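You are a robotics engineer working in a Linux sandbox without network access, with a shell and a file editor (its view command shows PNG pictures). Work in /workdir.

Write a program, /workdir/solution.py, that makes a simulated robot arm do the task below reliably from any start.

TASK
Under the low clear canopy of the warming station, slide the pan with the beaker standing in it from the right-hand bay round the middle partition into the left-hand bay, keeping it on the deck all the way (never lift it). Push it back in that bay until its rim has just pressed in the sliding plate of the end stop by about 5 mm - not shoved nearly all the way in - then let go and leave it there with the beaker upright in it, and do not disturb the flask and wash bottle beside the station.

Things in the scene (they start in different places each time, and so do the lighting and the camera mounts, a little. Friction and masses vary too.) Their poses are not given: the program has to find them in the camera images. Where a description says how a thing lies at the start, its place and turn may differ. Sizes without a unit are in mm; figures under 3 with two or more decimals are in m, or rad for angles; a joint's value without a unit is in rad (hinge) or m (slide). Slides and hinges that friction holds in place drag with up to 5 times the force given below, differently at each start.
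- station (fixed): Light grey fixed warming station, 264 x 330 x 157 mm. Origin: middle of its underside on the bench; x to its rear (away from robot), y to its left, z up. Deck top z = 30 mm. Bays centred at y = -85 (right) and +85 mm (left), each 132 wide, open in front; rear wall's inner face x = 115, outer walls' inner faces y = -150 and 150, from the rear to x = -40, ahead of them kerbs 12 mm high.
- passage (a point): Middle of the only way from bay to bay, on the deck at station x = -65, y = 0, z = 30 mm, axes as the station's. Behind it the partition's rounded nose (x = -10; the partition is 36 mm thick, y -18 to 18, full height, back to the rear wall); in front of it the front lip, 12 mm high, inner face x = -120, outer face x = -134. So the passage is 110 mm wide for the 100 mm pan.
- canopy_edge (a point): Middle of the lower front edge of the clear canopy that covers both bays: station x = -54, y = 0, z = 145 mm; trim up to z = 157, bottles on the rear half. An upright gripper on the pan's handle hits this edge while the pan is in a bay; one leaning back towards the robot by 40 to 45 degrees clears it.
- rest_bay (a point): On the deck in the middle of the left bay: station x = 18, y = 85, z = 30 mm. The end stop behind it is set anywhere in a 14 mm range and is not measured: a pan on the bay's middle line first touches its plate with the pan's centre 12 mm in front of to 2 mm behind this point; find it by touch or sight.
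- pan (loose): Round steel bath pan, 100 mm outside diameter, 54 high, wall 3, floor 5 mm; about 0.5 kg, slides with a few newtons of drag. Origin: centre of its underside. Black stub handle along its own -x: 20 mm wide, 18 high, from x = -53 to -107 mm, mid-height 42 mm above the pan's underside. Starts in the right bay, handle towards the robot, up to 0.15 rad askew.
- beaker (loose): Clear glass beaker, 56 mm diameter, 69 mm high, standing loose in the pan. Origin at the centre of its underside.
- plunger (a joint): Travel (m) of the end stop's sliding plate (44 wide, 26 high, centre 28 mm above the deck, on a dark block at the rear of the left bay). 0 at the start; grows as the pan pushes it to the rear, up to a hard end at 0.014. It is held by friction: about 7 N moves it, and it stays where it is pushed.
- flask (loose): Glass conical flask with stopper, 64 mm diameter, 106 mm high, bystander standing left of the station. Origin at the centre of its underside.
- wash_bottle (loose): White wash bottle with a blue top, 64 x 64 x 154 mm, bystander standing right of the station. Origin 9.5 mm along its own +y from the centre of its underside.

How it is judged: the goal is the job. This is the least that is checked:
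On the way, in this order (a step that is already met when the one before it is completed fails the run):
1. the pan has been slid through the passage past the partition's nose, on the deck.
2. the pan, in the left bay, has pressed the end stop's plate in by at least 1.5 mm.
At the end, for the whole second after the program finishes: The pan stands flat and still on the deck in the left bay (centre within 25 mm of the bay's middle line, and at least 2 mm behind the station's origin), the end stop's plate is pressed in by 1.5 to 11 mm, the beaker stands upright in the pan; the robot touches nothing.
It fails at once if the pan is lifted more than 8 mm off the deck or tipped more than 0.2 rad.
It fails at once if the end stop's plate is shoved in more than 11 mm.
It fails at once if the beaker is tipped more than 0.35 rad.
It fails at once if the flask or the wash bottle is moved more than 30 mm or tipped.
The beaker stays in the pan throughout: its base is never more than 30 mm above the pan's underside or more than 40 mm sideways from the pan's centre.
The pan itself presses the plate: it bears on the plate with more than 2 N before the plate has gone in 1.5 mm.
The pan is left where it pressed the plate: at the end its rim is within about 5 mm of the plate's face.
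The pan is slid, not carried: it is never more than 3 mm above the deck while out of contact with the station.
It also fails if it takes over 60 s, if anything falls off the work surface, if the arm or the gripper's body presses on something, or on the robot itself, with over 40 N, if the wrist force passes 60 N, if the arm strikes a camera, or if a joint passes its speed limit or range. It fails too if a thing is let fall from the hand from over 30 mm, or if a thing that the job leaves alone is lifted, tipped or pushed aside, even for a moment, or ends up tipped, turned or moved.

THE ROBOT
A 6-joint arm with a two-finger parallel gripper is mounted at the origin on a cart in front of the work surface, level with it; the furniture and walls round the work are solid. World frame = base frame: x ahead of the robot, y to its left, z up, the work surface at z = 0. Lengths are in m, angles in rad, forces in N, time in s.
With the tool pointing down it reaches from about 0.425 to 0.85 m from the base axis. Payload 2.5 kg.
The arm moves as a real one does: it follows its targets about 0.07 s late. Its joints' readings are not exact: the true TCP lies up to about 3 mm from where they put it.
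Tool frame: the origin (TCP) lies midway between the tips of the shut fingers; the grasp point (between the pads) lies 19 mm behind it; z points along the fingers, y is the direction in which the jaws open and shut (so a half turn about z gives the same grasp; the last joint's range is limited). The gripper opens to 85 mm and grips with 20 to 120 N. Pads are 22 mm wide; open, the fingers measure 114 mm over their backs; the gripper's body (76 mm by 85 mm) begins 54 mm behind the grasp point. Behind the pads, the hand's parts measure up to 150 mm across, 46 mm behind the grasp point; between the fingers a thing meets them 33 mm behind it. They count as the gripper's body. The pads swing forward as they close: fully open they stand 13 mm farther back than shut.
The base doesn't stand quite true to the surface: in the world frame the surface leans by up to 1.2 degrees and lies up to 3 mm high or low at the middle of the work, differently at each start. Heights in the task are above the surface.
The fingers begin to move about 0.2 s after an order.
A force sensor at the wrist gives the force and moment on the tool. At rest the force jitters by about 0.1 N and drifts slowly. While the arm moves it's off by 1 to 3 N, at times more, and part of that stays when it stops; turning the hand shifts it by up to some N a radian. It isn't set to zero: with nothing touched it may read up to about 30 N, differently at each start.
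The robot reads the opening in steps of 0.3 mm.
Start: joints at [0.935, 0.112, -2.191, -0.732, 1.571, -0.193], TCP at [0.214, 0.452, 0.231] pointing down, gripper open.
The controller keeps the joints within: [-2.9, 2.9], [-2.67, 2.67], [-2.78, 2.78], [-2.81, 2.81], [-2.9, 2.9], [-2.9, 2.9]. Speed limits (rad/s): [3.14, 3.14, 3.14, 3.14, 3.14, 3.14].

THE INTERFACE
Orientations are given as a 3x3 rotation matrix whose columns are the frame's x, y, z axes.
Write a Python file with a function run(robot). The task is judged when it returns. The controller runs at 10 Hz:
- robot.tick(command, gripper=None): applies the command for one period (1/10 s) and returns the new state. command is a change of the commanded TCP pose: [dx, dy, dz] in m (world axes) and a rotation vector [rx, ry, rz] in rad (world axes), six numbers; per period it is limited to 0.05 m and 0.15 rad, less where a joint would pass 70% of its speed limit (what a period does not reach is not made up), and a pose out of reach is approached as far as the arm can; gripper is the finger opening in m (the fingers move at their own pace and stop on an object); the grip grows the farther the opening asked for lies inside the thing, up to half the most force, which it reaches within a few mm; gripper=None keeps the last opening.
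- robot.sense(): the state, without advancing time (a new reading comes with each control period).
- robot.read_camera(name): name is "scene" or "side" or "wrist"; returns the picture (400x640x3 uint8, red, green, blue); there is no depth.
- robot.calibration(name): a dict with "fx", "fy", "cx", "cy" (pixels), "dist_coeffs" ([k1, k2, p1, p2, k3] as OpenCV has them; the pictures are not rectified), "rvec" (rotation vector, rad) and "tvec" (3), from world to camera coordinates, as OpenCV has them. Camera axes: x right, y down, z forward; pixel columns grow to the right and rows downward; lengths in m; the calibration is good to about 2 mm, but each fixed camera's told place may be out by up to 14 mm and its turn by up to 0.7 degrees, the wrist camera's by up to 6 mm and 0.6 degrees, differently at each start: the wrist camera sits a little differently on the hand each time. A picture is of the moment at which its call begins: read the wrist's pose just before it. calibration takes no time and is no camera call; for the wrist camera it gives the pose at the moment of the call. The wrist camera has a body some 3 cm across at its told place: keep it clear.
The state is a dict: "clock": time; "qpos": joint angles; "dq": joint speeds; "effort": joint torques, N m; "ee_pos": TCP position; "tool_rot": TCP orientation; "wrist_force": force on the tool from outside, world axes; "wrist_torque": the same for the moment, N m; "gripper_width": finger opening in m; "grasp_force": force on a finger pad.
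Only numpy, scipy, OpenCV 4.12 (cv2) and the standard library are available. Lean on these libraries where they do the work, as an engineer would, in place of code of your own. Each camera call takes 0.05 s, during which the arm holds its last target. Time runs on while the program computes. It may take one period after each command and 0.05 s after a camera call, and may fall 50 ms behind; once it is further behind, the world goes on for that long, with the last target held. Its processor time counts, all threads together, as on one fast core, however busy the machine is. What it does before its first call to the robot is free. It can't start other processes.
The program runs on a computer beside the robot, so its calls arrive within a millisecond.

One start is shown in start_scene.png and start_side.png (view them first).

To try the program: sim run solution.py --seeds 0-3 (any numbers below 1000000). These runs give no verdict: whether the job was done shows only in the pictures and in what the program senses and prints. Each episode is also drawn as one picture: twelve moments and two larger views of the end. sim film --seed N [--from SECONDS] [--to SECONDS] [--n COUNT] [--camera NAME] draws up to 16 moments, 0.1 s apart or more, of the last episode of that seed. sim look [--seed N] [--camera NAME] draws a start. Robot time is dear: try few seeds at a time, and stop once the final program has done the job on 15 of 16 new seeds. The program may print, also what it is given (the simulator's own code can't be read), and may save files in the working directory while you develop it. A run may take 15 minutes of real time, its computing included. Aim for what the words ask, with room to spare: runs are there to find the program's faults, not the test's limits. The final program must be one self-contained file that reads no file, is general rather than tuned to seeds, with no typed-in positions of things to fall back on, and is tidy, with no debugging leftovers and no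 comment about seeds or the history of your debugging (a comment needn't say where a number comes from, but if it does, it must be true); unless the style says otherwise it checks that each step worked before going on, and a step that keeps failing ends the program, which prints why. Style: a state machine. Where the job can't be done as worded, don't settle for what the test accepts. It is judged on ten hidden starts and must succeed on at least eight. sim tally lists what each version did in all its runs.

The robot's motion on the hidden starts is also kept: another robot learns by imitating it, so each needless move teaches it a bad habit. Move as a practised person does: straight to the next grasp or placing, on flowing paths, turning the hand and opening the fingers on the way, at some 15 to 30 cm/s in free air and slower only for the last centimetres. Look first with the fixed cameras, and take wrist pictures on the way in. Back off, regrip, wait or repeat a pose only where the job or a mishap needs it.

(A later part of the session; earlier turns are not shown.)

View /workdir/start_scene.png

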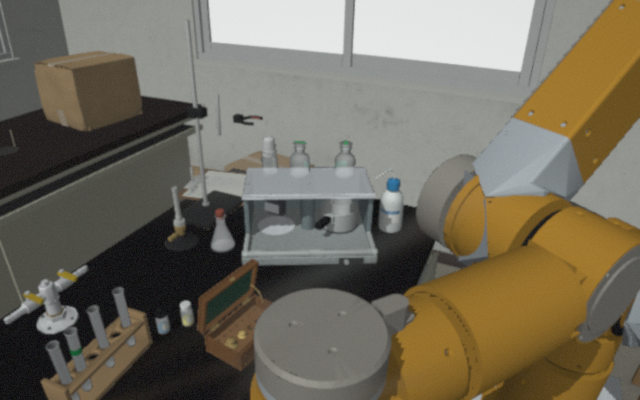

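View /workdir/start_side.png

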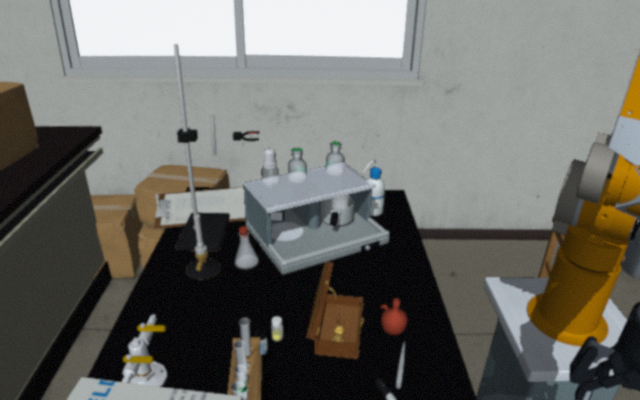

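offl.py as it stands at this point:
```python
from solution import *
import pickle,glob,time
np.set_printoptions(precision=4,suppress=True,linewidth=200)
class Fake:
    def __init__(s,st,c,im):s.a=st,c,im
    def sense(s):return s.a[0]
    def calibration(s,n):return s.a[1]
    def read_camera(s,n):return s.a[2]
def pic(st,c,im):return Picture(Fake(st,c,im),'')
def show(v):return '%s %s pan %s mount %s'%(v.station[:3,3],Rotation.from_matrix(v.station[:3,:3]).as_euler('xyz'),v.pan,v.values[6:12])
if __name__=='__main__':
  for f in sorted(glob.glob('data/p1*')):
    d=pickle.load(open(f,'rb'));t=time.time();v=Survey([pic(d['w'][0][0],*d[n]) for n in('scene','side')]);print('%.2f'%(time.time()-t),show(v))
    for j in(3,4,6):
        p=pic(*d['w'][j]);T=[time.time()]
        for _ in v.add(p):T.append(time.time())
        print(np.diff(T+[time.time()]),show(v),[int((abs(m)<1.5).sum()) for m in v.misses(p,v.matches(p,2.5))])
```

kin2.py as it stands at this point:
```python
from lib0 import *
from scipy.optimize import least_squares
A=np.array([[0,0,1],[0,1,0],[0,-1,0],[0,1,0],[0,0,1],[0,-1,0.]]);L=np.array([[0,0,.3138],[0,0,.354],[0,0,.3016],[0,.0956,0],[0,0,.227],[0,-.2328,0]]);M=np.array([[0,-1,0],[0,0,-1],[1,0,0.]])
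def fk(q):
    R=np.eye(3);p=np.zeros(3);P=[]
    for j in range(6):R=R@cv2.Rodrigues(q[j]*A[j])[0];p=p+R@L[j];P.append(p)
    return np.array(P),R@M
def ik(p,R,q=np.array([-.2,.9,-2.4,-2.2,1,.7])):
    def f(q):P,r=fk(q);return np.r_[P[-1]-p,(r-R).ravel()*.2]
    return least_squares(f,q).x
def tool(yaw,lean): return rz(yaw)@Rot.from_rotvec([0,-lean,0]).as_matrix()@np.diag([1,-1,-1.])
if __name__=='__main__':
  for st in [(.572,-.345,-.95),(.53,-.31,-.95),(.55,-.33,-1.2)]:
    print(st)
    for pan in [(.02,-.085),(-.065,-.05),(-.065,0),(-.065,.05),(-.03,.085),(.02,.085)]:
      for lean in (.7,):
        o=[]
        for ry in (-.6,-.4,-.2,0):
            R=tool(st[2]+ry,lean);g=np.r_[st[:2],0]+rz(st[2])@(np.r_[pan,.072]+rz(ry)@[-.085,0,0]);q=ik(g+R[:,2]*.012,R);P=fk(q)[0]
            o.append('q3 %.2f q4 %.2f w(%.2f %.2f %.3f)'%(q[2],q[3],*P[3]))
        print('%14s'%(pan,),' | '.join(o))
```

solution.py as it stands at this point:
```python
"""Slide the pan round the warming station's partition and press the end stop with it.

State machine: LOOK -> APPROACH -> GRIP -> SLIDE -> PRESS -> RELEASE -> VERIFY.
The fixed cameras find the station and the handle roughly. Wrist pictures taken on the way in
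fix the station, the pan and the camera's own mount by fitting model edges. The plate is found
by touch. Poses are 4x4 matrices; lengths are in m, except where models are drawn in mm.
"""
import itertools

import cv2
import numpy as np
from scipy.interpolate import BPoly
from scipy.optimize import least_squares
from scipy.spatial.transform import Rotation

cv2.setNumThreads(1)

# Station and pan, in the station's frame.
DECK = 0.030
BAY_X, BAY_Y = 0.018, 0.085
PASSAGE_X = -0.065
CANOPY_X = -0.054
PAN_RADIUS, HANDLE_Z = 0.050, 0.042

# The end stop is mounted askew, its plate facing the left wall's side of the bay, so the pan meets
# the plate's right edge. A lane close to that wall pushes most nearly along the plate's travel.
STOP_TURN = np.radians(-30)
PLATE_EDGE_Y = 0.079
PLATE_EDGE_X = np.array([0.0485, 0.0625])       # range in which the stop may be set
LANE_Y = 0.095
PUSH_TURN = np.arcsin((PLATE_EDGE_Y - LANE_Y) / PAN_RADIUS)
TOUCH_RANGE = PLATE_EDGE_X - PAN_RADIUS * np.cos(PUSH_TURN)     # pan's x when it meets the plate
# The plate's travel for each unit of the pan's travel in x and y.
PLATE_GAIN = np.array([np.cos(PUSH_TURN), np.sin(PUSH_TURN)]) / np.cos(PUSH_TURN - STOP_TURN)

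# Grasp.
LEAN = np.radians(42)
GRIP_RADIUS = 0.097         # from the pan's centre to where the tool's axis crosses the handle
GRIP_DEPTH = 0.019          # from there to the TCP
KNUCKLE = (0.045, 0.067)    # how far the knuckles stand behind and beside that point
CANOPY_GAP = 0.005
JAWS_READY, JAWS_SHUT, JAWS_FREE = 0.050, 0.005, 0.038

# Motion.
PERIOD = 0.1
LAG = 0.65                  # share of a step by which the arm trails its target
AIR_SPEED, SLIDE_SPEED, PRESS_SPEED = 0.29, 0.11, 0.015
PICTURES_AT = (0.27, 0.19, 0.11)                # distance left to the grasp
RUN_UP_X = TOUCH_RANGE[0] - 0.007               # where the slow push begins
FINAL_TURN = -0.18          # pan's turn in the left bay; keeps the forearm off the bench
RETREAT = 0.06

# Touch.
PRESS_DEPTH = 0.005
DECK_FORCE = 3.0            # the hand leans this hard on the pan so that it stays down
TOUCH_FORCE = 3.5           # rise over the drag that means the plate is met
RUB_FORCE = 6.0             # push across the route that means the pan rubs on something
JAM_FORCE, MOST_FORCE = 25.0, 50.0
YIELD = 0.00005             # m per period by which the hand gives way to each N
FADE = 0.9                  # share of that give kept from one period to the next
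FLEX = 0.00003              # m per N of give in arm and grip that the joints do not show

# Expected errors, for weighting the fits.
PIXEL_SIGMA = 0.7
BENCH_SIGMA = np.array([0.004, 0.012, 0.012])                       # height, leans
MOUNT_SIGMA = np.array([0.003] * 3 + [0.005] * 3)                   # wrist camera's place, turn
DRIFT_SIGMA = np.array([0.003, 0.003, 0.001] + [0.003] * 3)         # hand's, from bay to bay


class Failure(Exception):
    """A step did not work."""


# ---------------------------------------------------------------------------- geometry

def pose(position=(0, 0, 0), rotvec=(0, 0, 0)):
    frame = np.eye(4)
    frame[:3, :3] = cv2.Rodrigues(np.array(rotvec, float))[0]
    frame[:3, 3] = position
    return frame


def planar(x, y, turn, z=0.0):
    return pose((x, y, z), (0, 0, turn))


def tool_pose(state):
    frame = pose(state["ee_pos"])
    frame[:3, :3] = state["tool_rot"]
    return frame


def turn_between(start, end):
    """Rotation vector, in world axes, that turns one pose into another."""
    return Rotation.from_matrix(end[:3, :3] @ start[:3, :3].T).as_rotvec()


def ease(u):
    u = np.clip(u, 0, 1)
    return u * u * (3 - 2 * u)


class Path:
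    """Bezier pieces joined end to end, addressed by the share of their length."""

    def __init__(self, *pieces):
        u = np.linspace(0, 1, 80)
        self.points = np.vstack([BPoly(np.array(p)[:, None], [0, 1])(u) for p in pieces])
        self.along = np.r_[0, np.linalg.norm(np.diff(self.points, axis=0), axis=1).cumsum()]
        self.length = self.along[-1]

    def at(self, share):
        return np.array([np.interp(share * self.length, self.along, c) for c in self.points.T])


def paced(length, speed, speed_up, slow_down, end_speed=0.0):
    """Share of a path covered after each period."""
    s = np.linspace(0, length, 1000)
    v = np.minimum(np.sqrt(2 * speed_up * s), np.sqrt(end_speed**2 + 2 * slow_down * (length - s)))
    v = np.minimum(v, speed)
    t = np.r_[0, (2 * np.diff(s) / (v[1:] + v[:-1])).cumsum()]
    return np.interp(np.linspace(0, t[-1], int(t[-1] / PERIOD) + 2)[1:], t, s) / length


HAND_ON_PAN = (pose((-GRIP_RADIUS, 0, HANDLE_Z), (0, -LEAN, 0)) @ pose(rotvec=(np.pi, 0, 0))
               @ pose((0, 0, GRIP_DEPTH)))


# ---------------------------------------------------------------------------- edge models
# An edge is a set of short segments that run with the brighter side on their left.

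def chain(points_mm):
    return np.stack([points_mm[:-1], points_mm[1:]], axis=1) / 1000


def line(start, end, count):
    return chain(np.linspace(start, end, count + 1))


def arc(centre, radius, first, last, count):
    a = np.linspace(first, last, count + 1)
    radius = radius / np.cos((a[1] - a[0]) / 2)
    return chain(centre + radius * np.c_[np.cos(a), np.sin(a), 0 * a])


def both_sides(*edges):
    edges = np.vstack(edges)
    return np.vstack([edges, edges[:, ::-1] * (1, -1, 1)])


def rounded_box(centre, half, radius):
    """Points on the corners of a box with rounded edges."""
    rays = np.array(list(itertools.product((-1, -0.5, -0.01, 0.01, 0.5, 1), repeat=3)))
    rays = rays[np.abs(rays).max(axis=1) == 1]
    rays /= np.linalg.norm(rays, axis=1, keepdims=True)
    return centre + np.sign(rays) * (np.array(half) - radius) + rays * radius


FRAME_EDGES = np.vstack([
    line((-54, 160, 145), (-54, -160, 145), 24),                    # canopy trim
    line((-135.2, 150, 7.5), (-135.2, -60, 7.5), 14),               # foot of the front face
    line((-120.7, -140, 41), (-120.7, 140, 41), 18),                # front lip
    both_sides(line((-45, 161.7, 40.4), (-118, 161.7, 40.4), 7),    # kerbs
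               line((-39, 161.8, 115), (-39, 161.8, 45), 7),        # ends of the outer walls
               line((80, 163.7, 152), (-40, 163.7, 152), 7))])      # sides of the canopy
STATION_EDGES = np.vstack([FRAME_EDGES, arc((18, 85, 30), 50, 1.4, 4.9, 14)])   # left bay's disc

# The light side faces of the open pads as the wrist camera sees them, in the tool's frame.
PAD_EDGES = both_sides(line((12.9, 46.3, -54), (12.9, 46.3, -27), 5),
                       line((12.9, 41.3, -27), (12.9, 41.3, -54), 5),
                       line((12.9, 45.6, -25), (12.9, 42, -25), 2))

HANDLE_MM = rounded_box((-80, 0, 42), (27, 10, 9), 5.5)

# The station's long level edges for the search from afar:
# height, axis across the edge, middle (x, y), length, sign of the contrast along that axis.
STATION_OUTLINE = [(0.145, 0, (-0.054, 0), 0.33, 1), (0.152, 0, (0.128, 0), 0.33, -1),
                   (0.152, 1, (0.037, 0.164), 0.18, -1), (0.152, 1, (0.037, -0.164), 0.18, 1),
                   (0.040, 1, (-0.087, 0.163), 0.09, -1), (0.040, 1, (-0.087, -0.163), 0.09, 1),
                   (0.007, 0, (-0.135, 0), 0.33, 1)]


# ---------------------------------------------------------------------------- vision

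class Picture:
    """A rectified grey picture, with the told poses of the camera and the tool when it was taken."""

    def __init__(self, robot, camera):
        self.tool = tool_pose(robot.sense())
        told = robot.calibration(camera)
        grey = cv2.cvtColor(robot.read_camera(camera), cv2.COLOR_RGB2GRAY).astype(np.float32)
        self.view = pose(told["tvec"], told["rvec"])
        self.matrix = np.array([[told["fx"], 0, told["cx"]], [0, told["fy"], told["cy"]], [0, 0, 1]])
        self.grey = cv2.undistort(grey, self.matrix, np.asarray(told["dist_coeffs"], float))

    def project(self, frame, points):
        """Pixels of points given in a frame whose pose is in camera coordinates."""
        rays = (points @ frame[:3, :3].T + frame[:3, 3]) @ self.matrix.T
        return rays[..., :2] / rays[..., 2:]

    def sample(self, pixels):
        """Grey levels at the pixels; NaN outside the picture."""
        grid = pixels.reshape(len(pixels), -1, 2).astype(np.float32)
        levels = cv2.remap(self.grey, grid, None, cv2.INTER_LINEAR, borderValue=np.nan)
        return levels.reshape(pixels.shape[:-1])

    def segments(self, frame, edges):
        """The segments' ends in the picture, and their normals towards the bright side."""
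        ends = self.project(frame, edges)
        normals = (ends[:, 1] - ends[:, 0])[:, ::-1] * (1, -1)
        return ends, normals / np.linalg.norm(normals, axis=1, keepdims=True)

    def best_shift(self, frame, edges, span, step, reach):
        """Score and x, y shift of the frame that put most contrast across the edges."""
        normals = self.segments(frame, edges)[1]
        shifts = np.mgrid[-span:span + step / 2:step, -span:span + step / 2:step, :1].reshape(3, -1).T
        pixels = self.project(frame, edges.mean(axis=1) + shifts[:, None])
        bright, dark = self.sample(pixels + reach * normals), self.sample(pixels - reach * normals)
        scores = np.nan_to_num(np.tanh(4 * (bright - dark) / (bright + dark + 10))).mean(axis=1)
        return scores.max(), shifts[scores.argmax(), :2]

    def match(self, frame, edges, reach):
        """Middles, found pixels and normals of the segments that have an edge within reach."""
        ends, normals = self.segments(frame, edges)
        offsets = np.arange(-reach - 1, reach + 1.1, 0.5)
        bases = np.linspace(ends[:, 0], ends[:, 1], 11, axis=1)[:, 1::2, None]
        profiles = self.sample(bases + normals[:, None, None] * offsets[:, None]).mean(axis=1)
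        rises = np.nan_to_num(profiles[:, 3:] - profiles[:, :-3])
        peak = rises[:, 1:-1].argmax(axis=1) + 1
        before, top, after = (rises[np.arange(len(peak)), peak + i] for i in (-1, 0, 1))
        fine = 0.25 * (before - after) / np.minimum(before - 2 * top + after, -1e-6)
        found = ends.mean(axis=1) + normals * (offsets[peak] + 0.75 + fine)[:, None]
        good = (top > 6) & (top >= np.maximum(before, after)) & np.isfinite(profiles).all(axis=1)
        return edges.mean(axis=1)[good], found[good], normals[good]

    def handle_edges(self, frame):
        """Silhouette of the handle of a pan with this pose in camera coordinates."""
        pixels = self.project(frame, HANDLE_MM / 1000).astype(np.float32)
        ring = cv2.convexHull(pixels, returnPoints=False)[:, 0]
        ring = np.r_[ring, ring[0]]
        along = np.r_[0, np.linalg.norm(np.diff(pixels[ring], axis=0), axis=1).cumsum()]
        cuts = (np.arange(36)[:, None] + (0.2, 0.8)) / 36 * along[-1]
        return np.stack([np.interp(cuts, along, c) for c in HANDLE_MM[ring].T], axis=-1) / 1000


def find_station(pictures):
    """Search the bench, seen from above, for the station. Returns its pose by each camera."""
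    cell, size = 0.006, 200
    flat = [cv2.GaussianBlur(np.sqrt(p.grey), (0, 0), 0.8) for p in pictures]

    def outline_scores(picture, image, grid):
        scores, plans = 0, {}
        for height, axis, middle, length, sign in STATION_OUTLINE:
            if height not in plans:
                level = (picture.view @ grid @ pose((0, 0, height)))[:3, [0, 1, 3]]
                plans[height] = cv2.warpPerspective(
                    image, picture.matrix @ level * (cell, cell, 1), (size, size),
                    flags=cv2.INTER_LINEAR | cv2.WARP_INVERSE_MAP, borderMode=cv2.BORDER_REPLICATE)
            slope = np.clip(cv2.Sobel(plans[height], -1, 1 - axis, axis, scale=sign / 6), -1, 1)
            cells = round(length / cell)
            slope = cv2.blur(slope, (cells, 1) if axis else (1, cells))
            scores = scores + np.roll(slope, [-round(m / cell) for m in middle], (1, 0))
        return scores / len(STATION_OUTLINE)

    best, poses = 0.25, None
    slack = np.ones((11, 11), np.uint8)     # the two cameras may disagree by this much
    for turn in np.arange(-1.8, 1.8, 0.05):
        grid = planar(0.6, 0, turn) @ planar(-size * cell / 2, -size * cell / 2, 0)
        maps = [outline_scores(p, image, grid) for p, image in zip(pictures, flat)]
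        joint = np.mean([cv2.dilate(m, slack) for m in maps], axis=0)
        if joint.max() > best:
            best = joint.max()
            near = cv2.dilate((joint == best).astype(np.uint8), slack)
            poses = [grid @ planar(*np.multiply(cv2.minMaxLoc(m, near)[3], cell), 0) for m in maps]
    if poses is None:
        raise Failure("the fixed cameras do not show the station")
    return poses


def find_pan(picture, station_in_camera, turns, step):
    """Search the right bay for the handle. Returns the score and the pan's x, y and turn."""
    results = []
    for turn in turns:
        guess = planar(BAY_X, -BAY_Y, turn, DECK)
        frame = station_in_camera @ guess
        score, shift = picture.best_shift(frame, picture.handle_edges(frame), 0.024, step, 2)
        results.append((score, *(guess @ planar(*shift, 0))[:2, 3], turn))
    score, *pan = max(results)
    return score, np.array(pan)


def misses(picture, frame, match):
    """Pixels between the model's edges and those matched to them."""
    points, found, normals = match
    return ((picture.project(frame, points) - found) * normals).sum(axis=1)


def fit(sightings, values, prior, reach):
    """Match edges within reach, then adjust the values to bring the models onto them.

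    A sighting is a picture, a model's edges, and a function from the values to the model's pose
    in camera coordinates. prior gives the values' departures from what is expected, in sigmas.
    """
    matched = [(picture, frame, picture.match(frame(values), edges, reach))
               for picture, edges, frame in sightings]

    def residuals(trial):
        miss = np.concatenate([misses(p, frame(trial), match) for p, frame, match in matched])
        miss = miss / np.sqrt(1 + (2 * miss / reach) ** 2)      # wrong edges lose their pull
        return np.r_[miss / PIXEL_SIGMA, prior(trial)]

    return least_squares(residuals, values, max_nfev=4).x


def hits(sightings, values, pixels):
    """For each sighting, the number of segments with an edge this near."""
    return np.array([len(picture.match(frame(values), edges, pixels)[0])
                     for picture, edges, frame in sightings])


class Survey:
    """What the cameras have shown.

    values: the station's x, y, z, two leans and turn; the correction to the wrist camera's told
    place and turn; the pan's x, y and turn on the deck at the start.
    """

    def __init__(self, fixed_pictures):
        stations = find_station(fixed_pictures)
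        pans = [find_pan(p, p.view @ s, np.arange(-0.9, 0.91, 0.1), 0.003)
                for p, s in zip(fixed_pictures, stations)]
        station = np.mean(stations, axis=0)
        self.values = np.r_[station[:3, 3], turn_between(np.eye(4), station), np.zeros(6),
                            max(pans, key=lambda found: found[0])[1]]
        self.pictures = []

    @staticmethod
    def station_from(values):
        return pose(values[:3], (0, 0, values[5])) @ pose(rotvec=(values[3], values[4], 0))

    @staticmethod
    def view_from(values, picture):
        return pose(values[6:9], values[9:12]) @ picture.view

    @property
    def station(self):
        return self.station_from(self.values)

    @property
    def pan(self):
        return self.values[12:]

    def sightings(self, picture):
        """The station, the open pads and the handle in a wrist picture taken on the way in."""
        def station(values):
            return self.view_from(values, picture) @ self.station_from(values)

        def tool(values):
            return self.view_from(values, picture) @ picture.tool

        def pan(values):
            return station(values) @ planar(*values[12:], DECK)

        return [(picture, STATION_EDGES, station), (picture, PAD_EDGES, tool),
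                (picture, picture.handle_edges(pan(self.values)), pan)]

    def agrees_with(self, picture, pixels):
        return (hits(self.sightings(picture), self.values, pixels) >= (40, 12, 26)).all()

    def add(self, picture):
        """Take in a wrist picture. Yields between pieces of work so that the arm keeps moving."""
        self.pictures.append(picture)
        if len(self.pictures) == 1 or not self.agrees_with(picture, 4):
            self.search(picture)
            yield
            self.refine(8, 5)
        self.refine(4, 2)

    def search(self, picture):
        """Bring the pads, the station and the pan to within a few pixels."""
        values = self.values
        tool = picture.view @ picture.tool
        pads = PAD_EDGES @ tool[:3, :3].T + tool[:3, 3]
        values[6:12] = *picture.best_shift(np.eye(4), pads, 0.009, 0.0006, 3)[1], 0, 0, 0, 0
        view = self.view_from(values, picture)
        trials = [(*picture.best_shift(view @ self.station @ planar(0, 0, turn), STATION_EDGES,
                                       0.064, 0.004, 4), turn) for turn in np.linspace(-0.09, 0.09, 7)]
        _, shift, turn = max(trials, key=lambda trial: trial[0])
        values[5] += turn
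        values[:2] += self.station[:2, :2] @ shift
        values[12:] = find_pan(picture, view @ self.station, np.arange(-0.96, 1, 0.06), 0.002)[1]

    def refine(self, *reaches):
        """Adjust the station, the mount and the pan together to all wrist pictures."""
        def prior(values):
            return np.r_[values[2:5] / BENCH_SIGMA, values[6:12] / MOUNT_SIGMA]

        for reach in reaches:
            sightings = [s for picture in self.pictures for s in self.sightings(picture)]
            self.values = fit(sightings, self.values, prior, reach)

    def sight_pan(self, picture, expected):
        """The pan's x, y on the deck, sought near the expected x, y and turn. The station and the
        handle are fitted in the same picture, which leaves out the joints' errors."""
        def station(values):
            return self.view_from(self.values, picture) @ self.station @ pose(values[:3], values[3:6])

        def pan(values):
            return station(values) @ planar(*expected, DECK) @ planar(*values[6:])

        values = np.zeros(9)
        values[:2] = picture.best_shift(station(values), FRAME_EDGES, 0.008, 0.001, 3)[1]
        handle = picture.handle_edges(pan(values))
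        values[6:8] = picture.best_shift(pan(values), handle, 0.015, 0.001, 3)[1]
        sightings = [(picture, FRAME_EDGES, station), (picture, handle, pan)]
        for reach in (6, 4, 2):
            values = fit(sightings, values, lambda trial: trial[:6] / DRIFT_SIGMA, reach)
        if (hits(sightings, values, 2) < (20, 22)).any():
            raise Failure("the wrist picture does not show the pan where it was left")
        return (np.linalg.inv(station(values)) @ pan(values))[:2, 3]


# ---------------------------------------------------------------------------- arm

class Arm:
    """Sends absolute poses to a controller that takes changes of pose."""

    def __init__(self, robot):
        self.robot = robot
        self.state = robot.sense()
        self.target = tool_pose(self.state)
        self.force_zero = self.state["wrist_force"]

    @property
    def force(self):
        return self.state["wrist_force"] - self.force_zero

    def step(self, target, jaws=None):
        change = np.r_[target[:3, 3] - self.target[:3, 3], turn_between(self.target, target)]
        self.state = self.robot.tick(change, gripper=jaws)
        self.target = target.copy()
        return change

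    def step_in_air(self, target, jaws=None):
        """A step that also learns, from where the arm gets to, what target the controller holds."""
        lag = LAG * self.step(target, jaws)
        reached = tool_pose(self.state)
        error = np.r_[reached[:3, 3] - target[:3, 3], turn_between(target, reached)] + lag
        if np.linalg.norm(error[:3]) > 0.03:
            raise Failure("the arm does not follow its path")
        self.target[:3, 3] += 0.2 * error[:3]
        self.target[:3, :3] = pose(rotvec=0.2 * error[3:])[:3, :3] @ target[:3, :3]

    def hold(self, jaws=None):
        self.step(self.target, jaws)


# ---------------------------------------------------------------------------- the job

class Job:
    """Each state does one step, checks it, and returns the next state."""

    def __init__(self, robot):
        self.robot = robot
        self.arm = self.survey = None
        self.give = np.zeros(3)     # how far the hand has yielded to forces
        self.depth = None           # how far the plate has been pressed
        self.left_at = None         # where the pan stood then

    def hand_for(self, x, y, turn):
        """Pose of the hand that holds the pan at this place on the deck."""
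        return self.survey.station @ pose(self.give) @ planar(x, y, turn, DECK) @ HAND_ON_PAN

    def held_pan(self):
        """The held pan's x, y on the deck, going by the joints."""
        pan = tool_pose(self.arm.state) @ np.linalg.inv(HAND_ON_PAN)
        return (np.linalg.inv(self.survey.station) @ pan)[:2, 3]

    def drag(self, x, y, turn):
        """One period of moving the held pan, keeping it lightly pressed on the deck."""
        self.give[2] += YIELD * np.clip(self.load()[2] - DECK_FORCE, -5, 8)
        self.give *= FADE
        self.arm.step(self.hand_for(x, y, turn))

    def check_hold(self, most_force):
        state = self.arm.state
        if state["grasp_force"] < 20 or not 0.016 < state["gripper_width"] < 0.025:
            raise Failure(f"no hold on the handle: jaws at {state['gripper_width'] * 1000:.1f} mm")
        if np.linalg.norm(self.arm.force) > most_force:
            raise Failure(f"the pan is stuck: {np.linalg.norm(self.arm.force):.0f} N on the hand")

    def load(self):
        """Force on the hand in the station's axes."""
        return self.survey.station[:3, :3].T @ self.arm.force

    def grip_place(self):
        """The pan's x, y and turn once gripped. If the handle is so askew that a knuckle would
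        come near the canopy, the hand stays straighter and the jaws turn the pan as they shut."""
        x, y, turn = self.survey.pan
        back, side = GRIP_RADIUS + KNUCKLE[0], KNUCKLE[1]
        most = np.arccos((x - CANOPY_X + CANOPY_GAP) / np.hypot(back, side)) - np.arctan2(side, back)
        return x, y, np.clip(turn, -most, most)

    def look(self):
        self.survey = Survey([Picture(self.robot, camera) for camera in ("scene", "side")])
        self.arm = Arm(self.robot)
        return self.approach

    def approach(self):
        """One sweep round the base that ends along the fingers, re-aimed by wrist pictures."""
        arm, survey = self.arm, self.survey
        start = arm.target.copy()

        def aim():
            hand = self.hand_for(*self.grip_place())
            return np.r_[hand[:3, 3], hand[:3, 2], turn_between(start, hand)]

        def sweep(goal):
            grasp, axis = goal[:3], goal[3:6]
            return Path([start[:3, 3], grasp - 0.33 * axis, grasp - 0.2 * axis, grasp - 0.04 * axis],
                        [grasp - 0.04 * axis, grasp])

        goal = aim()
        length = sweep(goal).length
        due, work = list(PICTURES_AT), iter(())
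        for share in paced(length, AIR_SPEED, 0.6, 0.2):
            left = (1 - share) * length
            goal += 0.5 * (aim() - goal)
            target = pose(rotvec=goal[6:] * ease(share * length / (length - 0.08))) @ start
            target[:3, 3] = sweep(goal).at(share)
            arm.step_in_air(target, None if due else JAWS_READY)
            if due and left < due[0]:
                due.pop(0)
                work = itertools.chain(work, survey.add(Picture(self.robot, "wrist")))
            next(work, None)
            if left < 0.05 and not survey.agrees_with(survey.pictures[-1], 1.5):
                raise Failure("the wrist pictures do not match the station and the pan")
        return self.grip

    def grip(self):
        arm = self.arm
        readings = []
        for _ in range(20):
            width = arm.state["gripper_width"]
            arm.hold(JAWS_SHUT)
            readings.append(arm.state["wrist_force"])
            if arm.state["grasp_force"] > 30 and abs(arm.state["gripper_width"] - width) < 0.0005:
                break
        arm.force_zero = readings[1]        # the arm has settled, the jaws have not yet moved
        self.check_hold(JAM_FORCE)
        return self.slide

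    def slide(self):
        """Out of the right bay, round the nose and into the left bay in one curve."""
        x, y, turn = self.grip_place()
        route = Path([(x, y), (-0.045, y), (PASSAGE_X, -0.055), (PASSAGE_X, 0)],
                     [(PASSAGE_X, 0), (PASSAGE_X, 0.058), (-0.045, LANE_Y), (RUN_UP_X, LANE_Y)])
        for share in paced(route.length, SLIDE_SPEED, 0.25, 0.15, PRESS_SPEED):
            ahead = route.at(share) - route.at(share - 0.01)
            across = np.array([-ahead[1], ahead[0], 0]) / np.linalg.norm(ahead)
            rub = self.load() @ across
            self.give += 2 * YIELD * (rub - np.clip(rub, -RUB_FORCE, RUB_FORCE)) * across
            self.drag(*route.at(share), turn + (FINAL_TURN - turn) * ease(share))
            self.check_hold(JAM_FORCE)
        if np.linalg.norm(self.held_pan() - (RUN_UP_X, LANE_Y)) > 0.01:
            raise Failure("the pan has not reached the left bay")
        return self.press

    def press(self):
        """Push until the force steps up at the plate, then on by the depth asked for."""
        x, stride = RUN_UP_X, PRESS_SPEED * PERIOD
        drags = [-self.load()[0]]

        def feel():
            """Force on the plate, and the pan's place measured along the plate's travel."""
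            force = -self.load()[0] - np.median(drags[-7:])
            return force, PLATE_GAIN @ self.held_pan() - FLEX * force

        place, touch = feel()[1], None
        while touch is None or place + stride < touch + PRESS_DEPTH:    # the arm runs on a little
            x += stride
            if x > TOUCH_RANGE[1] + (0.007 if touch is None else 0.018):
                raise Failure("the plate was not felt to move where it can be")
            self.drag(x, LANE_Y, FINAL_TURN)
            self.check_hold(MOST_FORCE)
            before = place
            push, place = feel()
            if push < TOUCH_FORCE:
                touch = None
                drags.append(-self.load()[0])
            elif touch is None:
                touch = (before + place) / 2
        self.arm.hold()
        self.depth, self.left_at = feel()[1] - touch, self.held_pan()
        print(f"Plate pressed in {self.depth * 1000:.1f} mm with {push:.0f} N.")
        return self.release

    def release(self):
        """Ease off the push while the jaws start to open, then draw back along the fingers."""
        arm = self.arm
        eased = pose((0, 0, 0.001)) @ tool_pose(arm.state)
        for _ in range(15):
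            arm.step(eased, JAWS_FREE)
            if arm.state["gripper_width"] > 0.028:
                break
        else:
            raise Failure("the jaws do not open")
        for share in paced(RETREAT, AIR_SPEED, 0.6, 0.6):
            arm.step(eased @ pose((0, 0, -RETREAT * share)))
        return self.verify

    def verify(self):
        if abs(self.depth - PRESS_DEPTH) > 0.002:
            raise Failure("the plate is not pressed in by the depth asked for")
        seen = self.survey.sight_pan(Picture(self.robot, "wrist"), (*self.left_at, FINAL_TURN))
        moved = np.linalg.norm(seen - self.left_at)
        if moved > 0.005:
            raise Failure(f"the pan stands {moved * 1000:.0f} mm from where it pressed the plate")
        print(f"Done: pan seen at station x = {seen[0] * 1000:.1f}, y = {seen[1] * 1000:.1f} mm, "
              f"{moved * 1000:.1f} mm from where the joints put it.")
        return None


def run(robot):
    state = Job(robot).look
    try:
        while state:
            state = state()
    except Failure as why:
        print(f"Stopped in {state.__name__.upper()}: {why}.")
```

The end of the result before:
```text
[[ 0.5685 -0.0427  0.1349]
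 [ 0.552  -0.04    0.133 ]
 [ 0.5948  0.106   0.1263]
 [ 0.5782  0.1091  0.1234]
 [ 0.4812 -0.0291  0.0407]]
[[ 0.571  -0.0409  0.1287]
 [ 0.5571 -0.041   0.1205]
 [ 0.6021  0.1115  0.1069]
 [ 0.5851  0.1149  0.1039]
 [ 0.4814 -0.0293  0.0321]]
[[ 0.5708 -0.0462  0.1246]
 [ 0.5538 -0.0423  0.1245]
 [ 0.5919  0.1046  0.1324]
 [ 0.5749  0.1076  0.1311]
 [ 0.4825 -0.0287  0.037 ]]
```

```bash
cd /workdir; python3 - <<'E'
s=open('solution.py').read()
def rep(a,b):
    global s
    assert s.count(a)==1,a
    s=s.replace(a,b)
def between(a,b,new): rep(s[s.index(a):s.index(b)],new)
rep("from scipy.spatial.transform","from scipy.spatial import KDTree\nfrom scipy.spatial.transform")
rep('''The plate is found
by touch. Poses''','''The handle is swung
aside as far as the hand needs to pass the open box in front of the station. The plate is found
by touch. Poses''')
rep("# Motion.\n",'''# Clearance. The shut hand is covered by balls: y and z in the tool's frame, and radius.
FINGER_BALLS = np.array([(17, -12, 14), (20, -35, 16), (35, -52, 14), (47, -72, 14), (56, -92, 13)])
HAND_BALLS = np.vstack([FINGER_BALLS, FINGER_BALLS * (-1, 1, 1),
                        [(0, -70, 24), (0, -112, 41), (0, -135, 41), (0, -160, 41), (0, -190, 44)]]) / 1000
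LID_HEIGHT = 0.128
CLEARANCE = 0.015
# The end of the left wall, and the front of the strip beside it where the flask stands.
KEEP_OUT = np.vstack([(-0.040, 0.150), np.linspace((-0.040, 0.162), (-0.060, 0.185), 3),
                      np.linspace((-0.060, 0.200), (-0.060, 0.290), 7)])

# Motion.
''')
# search with several hypotheses
rep('''        scores = np.nan_to_num(np.tanh(4 * (bright - dark) / (bright + dark + 10))).mean(axis=1)
''','''        scores = np.fmax(np.tanh(3 * (bright - dark) / (bright + dark + 10)), 0).mean(axis=1)
''')
between("    def add(self, picture)","    def sight_pan",'''    def add(self, picture):
        """Take in a wrist picture. Yields between pieces of work so that the arm keeps moving."""
        self.pictures.append(picture)
        if len(self.pictures) == 1 or not self.agrees_with(picture, 4):
            yield from self.search(picture)
        self.refine(self.pictures, 4, 2)

    def search(self, picture):
        """Find the pads, the station and the pan afresh. The station has many parallel edges, so
        several placings are fitted and the one that meets most of its edges is kept."""
        tool = picture.view @ picture.tool
        pads = PAD_EDGES @ tool[:3, :3].T + tool[:3, 3]
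        self.values[2:5] = self.values[8:12] = 0
        self.values[6:8] = picture.best_shift(np.eye(4), pads, 0.009, 0.0006, 3)[1]
        rough, results = self.values, []
        for count, turn in enumerate(np.linspace(-0.075, 0.075, 7)):
            self.values = rough.copy()
            self.values[5] += turn
            frame = self.view_from(self.values, picture) @ self.station
            shift = picture.best_shift(frame, STATION_EDGES[::2], 0.064, 0.004, 4)[1]
            self.values[:2] += self.station[:2, :2] @ shift
            self.refine([picture], 8, 4, with_pan=False)
            results.append((hits(self.sightings(picture), self.values, 1)[0], self.values))
            if count == 4:
                yield
        self.values = max(results, key=lambda result: result[0])[1]
        frame = self.view_from(self.values, picture) @ self.station
        self.values[12:] = find_pan(picture, frame, np.arange(-0.96, 1, 0.06), 0.002)[1]

    def refine(self, pictures, *reaches, with_pan=True):
        """Adjust the station, the mount and the pan together to wrist pictures."""
        def prior(values):
            return np.r_[values[2:5] / BENCH_SIGMA, values[6:12] / MOUNT_SIGMA,
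                         (values[12:] - self.pan) / PAN_SIGMA]

        for reach in reaches:
            sightings = [s for p in pictures for s in self.sightings(p)[:3 if with_pan else 2]]
            self.values = fit(sightings, self.values, prior, reach)

    def box_outline(self):
        """Station x, y of the wooden box's outline at the height of its open lid; empty if no box
        stands in front. The side camera is first set right on the station, now well known."""
        picture = self.side_picture
        rough = self.station
        rough[:2, 3] = self.station_by_side[:2, 3]

        def station(shift):
            return picture.view @ rough @ pose(shift)

        shift = np.r_[picture.best_shift(station(np.zeros(3)), SIDE_VIEW_EDGES, 0.02, 0.002, 2)[1], 0]
        shift = fit([(picture, SIDE_VIEW_EDGES, station)], shift, lambda trial: trial / 0.02, 2)
        plan = np.mgrid[-0.40:-0.14:0.002, -0.15:0.30:0.002, LID_HEIGHT:1][..., 0].transpose(1, 2, 0)
        colours = cv2.remap(cv2.GaussianBlur(picture.colour, (0, 0), 0.7),
                            picture.project(station(shift), plan).astype(np.float32), None,
                            cv2.INTER_LINEAR)
        red, green, blue = colours.astype(float).transpose(2, 0, 1)
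        wood = (red > 1.2 * blue + 8) & (red > 1.1 * green)
        outlines = cv2.findContours(wood.astype(np.uint8), cv2.RETR_EXTERNAL, cv2.CHAIN_APPROX_NONE)[0]
        return np.vstack([np.zeros((0, 2))] + [plan[o[:, 0, 1], o[:, 0, 0], :2] for o in outlines
                                               if cv2.contourArea(o) > 40])

''')
rep('''        self.pictures = []
''','''        self.side_picture, self.station_by_side = fixed_pictures[1], stations[1]
        self.pictures = []
''')
rep("DRIFT_SIGMA =","PAN_SIGMA = np.array([0.01, 0.01, 0.1])\nDRIFT_SIGMA =")
between("        grey = cv2.cvtColor(robot","    def project",'''        raw = robot.read_camera(camera)
        self.view = pose(told["tvec"], told["rvec"])
        self.matrix = np.array([[told["fx"], 0, told["cx"]], [0, told["fy"], told["cy"]], [0, 0, 1]])
        self.colour = cv2.undistort(raw, self.matrix, np.asarray(told["dist_coeffs"], float))
        self.grey = cv2.cvtColor(self.colour, cv2.COLOR_RGB2GRAY).astype(np.float32)

''')
rep("A rectified grey picture","A rectified picture")
rep("\n# The light side",'''SIDE_VIEW_EDGES = np.vstack([
    line((-54, 160, 145), (-54, -160, 145), 12),
    line((-135.2, 150, 7.5), (-135.2, -60, 7.5), 10),
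    line((-130, -161.7, 40.4), (-60, -161.7, 40.4), 4),
    both_sides(line((120, 163.7, 152), (-40, 163.7, 152), 6))])

# The light side''')
rep("# ---------------------------------------------------------------------------- arm",'''# ---------------------------------------------------------------------------- route

def most_turn(x):
    """How far askew a pan at this x may be held before a knuckle comes near the canopy's edge."""
    back, side = GRIP_RADIUS + KNUCKLE[0], KNUCKLE[1]
    return np.arccos((x - CANOPY_X + CANOPY_GAP) / np.hypot(back, side)) - np.arctan2(side, back)


def plan_route(start, box_outline):
    """The pan's x, y and turn from the grasp to the left bay, and the hand's least clearance.

    The handle is swung to the left, so that it tows the pan, as little as clears the box.
    """
    x, y, turn = start
    curve = Path(bezier([(x, y), (-0.040, y), (PASSAGE_X, -0.052), (PASSAGE_X, 0)],
                        [(PASSAGE_X, 0), (PASSAGE_X, 0.055), (-0.042, LANE_Y), (RUN_UP_X, LANE_Y)]))
    shares = np.linspace(0, 1, 60)
    places = curve.at(shares).T
    balls = HAND_BALLS[:, :2] @ HAND_ON_PAN[:3, 1:3].T + HAND_ON_PAN[:3, 3]
    above = np.maximum(DECK + balls[:, 2] - LID_HEIGHT, 0)
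    obstacles = KDTree(np.vstack([box_outline, KEEP_OUT]))

    def clearance(turns):
        spots = (places @ (1, 1j))[:, None] + np.exp(1j * turns)[:, None] * (balls[:, :2] @ (1, 1j))
        apart = obstacles.query(np.dstack([spots.real, spots.imag]), distance_upper_bound=0.1)[0]
        return (np.hypot(apart, above) - HAND_BALLS[:, 2]).min()

    best, best_turns = -np.inf, None
    for swing, peak in itertools.product(np.arange(0, 1.01, 0.05), (0.5, 0.42, 0.58, 0.34)):
        bump = ease(np.minimum(shares / peak, (1 - shares) / (1 - peak)))
        turns = turn + (FINAL_TURN - turn) * ease(shares) - swing * bump
        turns = np.maximum(turns, -most_turn(places[:, 0]))
        gap = clearance(turns)
        if gap > best + 0.0005:
            best, best_turns = gap, turns
        if gap >= CLEARANCE:
            break
    return Path(np.c_[places, best_turns], scale=(1, 1, GRIP_RADIUS)), best


# ---------------------------------------------------------------------------- arm''')
between("class Path:","        self.length = self",'''def bezier(*pieces):
    """Points along Bezier curves joined end to end."""
    return np.vstack([BPoly(np.array(p)[:, None], [0, 1])(np.linspace(0, 1, 80)) for p in pieces])


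class Path:
    """A line through points, addressed by the share of its length. scale weights the coordinates."""

    def __init__(self, points, scale=1):
        self.points = points
        self.along = np.r_[0, np.linalg.norm(np.diff(points, axis=0) * scale, axis=1).cumsum()]
''')
between("            return Path([start[:3, 3]","        goal = aim()",'''            near = grasp - 0.04 * axis
            return Path(bezier([start[:3, 3], wide, grasp - 0.22 * axis, near], [near, grasp]))

''')
rep('''        start = arm.target.copy()
''','''        start = arm.target.copy()
        middle = (start[:3, 3] + self.hand_for(*self.grip_place())[:3, 3])[:2]
        wide = np.r_[SWEEP_RADIUS * middle / np.linalg.norm(middle), SWEEP_HEIGHT]
''')
rep("PICTURES_AT =","SWEEP_RADIUS, SWEEP_HEIGHT = 0.55, 0.30         # the way in bows out towards here, clear of the base\nPICTURES_AT =")
between("        back, side = GRIP_RADIUS + KNUCKLE[0], KNUCKLE[1]\n        most","    def look",'''        return x, y, np.clip(turn, -most_turn(x), most_turn(x))

''')
between("    def grip(self)","        if np.linalg.norm(self.held_pan() - (RUN",'''    def grip(self):
        """Shut the jaws on the handle; the route is planned while they get going."""
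        arm = self.arm
        arm.hold(JAWS_SHUT)
        self.route, gap = plan_route(self.grip_place(), self.survey.box_outline())
        print(f"Route planned: the hand clears the box and the wall by {gap * 1000:.0f} mm.")
        if gap < 0:
            raise Failure("the box leaves the hand no room in front of the passage")
        arm.hold()
        arm.force_zero = arm.state["wrist_force"]       # the arm has settled, nothing touches yet
        for _ in range(20):
            arm.hold()
            if arm.state["grasp_force"] > 45 and arm.state["gripper_width"] < 0.021:
                break
        self.check_hold(JAM_FORCE)
        return self.slide

    def slide(self):
        """Out of the right bay, round the nose and into the left bay in one curve."""
        for share in paced(self.route.length, SLIDE_SPEED, 0.25, 0.15, PRESS_SPEED):
            ahead = (self.route.at(share) - self.route.at(share - 0.01))[:2]
            across = np.array([-ahead[1], ahead[0], 0]) / np.linalg.norm(ahead)
            rub = self.load() @ across
            self.give += 2 * YIELD * (rub - np.clip(rub, -RUB_FORCE, RUB_FORCE)) * across
            self.drag(*self.route.at(share))
            self.check_hold(JAM_FORCE)
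''')
rep("self.arm = self.survey = None","self.arm = self.survey = self.route = None")
open('solution.py','w').write(s)
E
cat > t2.py <<'E'
from offl import *
import kin2
def corner(v):
    B=v.box_outline();W=B@v.station[:2,:2].T+v.station[:2,3]+v.station[:2,2]*.128;k=W[:,1]<W[:,1].min()+.008;return W[k,0].min(),W[k,0].max(),W[:,1].min()
for f in sorted(glob.glob('data/r_*')):
    d=pickle.load(open(f,'rb'));v=Survey([pic(*a) for n,st,a in d['pics'][:2]]);T=[];H=[]
    for n,st,a in d['pics'][2:5]:
        t=time.time();p=pic(*a)
        for _ in v.add(p):T.append(time.time()-t);t=time.time()
        T.append(time.time()-t);H.append(hits(v.sightings(p),v.values,1.5)[0])
    print(f[7:13],v.values[[0,1,2,3,4,5,12,13,14]],np.array(H),np.round(T,2),np.array(corner(v)))
for f in sorted(glob.glob('data/s_*')):
    d=pickle.load(open(f,'rb'));v=Survey([pic(d['s'],*d[n]) for n in('scene','side')]);print(np.round(corner(v),3),end='')
print()
lid=np.vstack([np.linspace(a,b,30) for a,b in[((.552,-.041),(.57,-.044)),((.552,-.041),(.577,.109)),((.57,-.044),(.595,.106))]])
for r in(.62,.65,.68):
  for t in(-.08,0,.03,.055,.08):
    o=[]
    for yaw in(-.95,-1.08,-1.21):
      S=planar(*(planar(0,0,-np.pi/6)@[r,t,0,1])[:2],yaw);B=(lid-S[:2,3])@S[:2,:2];t0=time.time();R,g=plan_route((.016,-.085,-.52),B);t0=time.time()-t0
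      Q=[];q=np.array([-.2,.9,-2.4,-2.2,1,.7]);cl=1
      for u in np.linspace(0,1,14):
          H=S@planar(*R.at(u),DECK)@HAND_ON_PAN;q=kin2.ik(H[:3,3],H[:3,:3],q);Q.append(q);P=kin2.fk(q)[0];L=np.linspace(P[3],P[4],12)
          cl=min(cl,np.linalg.norm(L[:,None]-np.vstack([np.c_[lid,np.full(90,.128)],[.425,.01,.075]]),axis=2).min())
      Q=np.array(Q);o.append('gap %3.0f turn %.2f q4 %.2f q5 %.2f q6 %.2f link %3.0f t%.2f'%(g*1e3,R.points[:,2].min(),Q[:,3].min(),Q[:,4].min(),Q[:,5].max(),cl*1e3,t0))
    print(r,'%6.3f'%t,' | '.join(o))
E
OMP_NUM_THREADS=1 python3 t2.py
```

```text
0.3542 [ 0.587  -0.3408  0.0022  0.0161  0.0036 -1.1807  0.011  -0.0823 -0.6471] [90 89 64] [0.11 0.1  0.04 0.06] [ 0.5508  0.5679 -0.0488]
0.3550 [ 0.5576 -0.3396  0.0054  0.0109  0.0023 -1.2041  0.016  -0.0768 -0.6822] [91 88 59] [0.11 0.1  0.04 0.06] [ 0.55    0.5657 -0.0473]
0.3644 [ 0.5365 -0.3266 -0.0007  0.0223 -0.0103 -1.0727  0.0196 -0.0919 -0.5296] [73 72 49] [0.11 0.1  0.04 0.06] [ 0.5485  0.5637 -0.0173]
0.3713 [ 0.5399 -0.3959  0.0034  0.0093 -0.0237 -1.0841  0.0186 -0.0858 -0.6063] [88 77 53] [0.11 0.1  0.04 0.06] [ 0.5464  0.567  -0.0506]
0.3761 [ 0.5551 -0.3078  0.0041  0.027  -0.005  -1.1901  0.0148 -0.0923 -0.4695] [81 81 59] [0.11 0.1  0.04 0.06] [ 0.5482  0.5634 -0.0433]
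0.3907 [ 0.5491 -0.397   0.0025  0.015   0.0065 -1.1246  0.0197 -0.0936 -0.502 ] [83 75 51] [0.11 0.1  0.04 0.06] [ 0.2553  0.3026 -0.142 ]
0.3941 [ 0.5711 -0.3529  0.0017 -0.0096  0.0015 -0.9813  0.0161 -0.0934 -0.5251] [88 79 57] [0.11 0.1  0.04 0.06] [ 0.5546  0.5718 -0.0479]
[ 0.531  0.551 -0.034][ 0.544  0.561 -0.037][ 0.558  0.571 -0.037][ 0.544  0.561 -0.026][ 0.541  0.556 -0.057][ 0.555  0.572 -0.032][ 0.541  0.558 -0.018][ 0.548  0.567 -0.035][ 0.543  0.557 -0.041][ 0.554  0.568 -0.033][ 0.55   0.565 -0.039][ 0.558  0.568 -0.046][ 0.568  0.584 -0.062][ 0.559  0.578 -0.074][ 0.554  0.571 -0.043][ 0.547  0.562 -0.028][ 0.558  0.57  -0.022][ 0.257  0.314 -0.148][ 0.559  0.574 -0.054][ 0.563  0.578 -0.043]
0.62 -0.080 gap  44 turn -0.52 q4 -2.66 q5 1.06 q6 0.68 link 118 t0.00 | gap  44 turn -0.52 q4 -2.44 q5 0.96 q6 0.88 link 107 t0.00 | gap  44 turn -0.52 q4 -2.19 q5 0.90 q6 1.10 link 102 t0.00
0.62  0.000 gap  15 turn -0.52 q4 -2.47 q5 0.96 q6 0.88 link  92 t0.00 | gap   3 turn -0.52 q4 -2.21 q5 0.90 q6 1.10 link  89 t0.02 | gap  11 turn -1.07 q4 -1.89 q5 0.84 q6 2.17 link  88 t0.02
0.62  0.030 gap -12 turn -0.52 q4 -2.37 q5 0.94 q6 0.96 link  90 t0.02 | gap -13 turn -1.17 q4 -2.03 q5 0.84 q6 2.19 link  91 t0.02 | gap   5 turn -1.12 q4 -1.79 q5 0.84 q6 2.26 link  87 t0.02
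0.62  0.055 gap -28 turn -0.52 q4 -2.29 q5 0.91 q6 1.03 link  93 t0.02 | gap -12 turn -1.17 q4 -1.96 q5 0.84 q6 2.23 link  92 t0.03 | gap  -2 turn -1.17 q4 -1.71 q5 0.84 q6 2.34 link  87 t0.03
0.62  0.080 gap -27 turn -1.17 q4 -2.10 q5 0.84 q6 2.14 link  99 t0.03 | gap -12 turn -1.17 q4 -1.88 q5 0.84 q6 2.27 link  91 t0.03 | gap  -1 turn -1.17 q4 -1.62 q5 0.84 q6 2.38 link  87 t0.03
0.65 -0.080 gap  44 turn -0.52 q4 -2.53 q5 1.06 q6 0.68 link 108 t0.00 | gap  44 turn -0.52 q4 -2.33 q5 0.96 q6 0.88 link  98 t0.00 | gap  44 turn -0.52 q4 -2.08 q5 0.90 q6 1.09 link  94 t0.00
0.65  0.000 gap  17 turn -0.52 q4 -2.36 q5 0.97 q6 0.87 link  78 t0.00 | gap  14 turn -1.07 q4 -2.01 q5 0.84 q6 2.01 link  76 t0.02 | gap  15 turn -0.59 q4 -1.80 q5 0.84 q6 1.58 link  78 t0.01
0.65  0.030 gap  -6 turn -0.52 q4 -2.27 q5 0.94 q6 0.94 link  75 t0.02 | gap  10 turn -1.12 q4 -1.94 q5 0.84 q6 2.12 link  77 t0.03 | gap  15 turn -0.72 q4 -1.71 q5 0.84 q6 1.80 link  78 t0.01
0.65  0.055 gap -11 turn -1.17 q4 -2.07 q5 0.84 q6 2.08 link  77 t0.02 | gap   4 turn -1.12 q4 -1.87 q5 0.84 q6 2.15 link  81 t0.03 | gap  15 turn -1.01 q4 -1.63 q5 0.84 q6 2.17 link  77 t0.02
0.65  0.080 gap -10 turn -1.17 q4 -2.01 q5 0.84 q6 2.12 link  82 t0.03 | gap   4 turn -1.12 q4 -1.79 q5 0.84 q6 2.19 link  80 t0.03 | gap  15 turn -1.05 q4 -1.55 q5 0.84 q6 2.22 link  78 t0.02
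0.68 -0.080 gap  44 turn -0.52 q4 -2.42 q5 1.05 q6 0.68 link 101 t0.00 | gap  44 turn -0.52 q4 -2.22 q5 0.96 q6 0.88 link  91 t0.00 | gap  44 turn -0.52 q4 -1.98 q5 0.90 q6 1.08 link  89 t0.00
0.68  0.000 gap  25 turn -0.52 q4 -2.25 q5 0.97 q6 0.86 link  66 t0.00 | gap  19 turn -0.52 q4 -2.02 q5 0.90 q6 1.07 link  64 t0.00 | gap  21 turn -0.52 q4 -1.75 q5 0.86 q6 1.27 link  67 t0.00
0.68  0.030 gap  11 turn -1.07 q4 -2.03 q5 0.84 q6 1.89 link  61 t0.02 | gap  16 turn -0.64 q4 -1.85 q5 0.84 q6 1.50 link  64 t0.01 | gap  16 turn -0.54 q4 -1.63 q5 0.84 q6 1.52 link  67 t0.00
0.68  0.055 gap  13 turn -1.07 q4 -1.98 q5 0.84 q6 1.94 link  61 t0.02 | gap  16 turn -0.72 q4 -1.78 q5 0.84 q6 1.65 link  69 t0.01 | gap  17 turn -0.61 q4 -1.55 q5 0.84 q6 1.66 link  68 t0.01
0.68  0.080 gap  10 turn -1.12 q4 -1.92 q5 0.84 q6 2.03 link  65 t0.03 | gap  18 turn -0.91 q4 -1.71 q5 0.84 q6 1.94 link  69 t0.01 | gap  18 turn -0.80 q4 -1.48 q5 0.84 q6 1.95 link  70 t0.01
```

```bash
cd /workdir; cat > t3.py <<'E'
from offl import *
import solution as so
lid=np.vstack([np.linspace(a,b,30) for a,b in[((.552,-.041),(.57,-.044)),((.552,-.041),(.577,.109)),((.57,-.044),(.595,.106))]])
for L,r in[(42,.097),(42,.08),(34,.097),(30,.097),(30,.09),(26,.097),(22,.097)]:
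    a=np.radians(L);so.GRIP_RADIUS=r;so.KNUCKLE=(.085*np.sin(a)-.013*np.cos(a),.067)
    so.HAND_ON_PAN=pose((-r,0,.042),(0,-a,0))@pose(rotvec=(np.pi,0,0))@pose((0,0,.015));g=np.random.default_rng(0);G=[]
    for i in range(300):
        S=planar(*(planar(0,0,-np.pi/6)@[g.uniform(.62,.68),g.uniform(-.08,.08),0,1])[:2],g.uniform(-1.21,-.95));B=(lid-S[:2,3])@S[:2,:2]
        R,gap=plan_route((.016,-.085,-min(.52,most_turn(.016))),B);G.append((gap,R.points[:,2].min()))
    G=np.array(G);print(L,r,'turn allowed %.2f %.2f'%(most_turn(.012),most_turn(.022)),'gap<0 %.3f <8 %.3f swung %.2f'%((G[:,0]<0).mean(),(G[:,0]<.008).mean(),(G[:,1]<-.6).mean()))
I=[]
for f in sorted(glob.glob('data/s_*'))+sorted(glob.glob('data/start*')):
    d=pickle.load(open(f,'rb'));p=pic(d['s'],*d['side']);c=p.project(p.view,np.array([.56,-.043,.127])).astype(int);im=cv2.GaussianBlur(p.colour,(0,0),.7)[c[1]-25:c[1]+35,c[0]-20:c[0]+20]
    r,g,b=im.astype(float).transpose(2,0,1);m=np.clip((r-b)/(r+b+20)*500,0,255).astype(np.uint8)
    I.append(cv2.resize(np.hstack([im[...,::-1],np.dstack([m]*3)]),None,fx=4,fy=4,interpolation=0))
cv2.imwrite('a.png',np.vstack([np.hstack(I[i:i+6]) for i in range(0,24,6)]))
E
OMP_NUM_THREADS=1 python3 t3.py
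```

View /workdir/a.png

```text
42 0.097 turn allowed 0.67 0.60 gap<0 0.180 <8 0.297 swung 0.49
42 0.08 turn allowed 0.57 0.49 gap<0 0.063 <8 0.153 swung 0.41
34 0.097 turn allowed 0.61 0.53 gap<0 0.073 <8 0.180 swung 0.39
30 0.097 turn allowed 0.58 0.50 gap<0 0.037 <8 0.110 swung 0.34
30 0.09 turn allowed 0.53 0.44 gap<0 0.023 <8 0.070 swung 0.29
26 0.097 turn allowed 0.54 0.45 gap<0 0.017 <8 0.070 swung 0.29
22 0.097 turn allowed 0.49 0.40 gap<0 0.007 <8 0.030 swung 0.23
```

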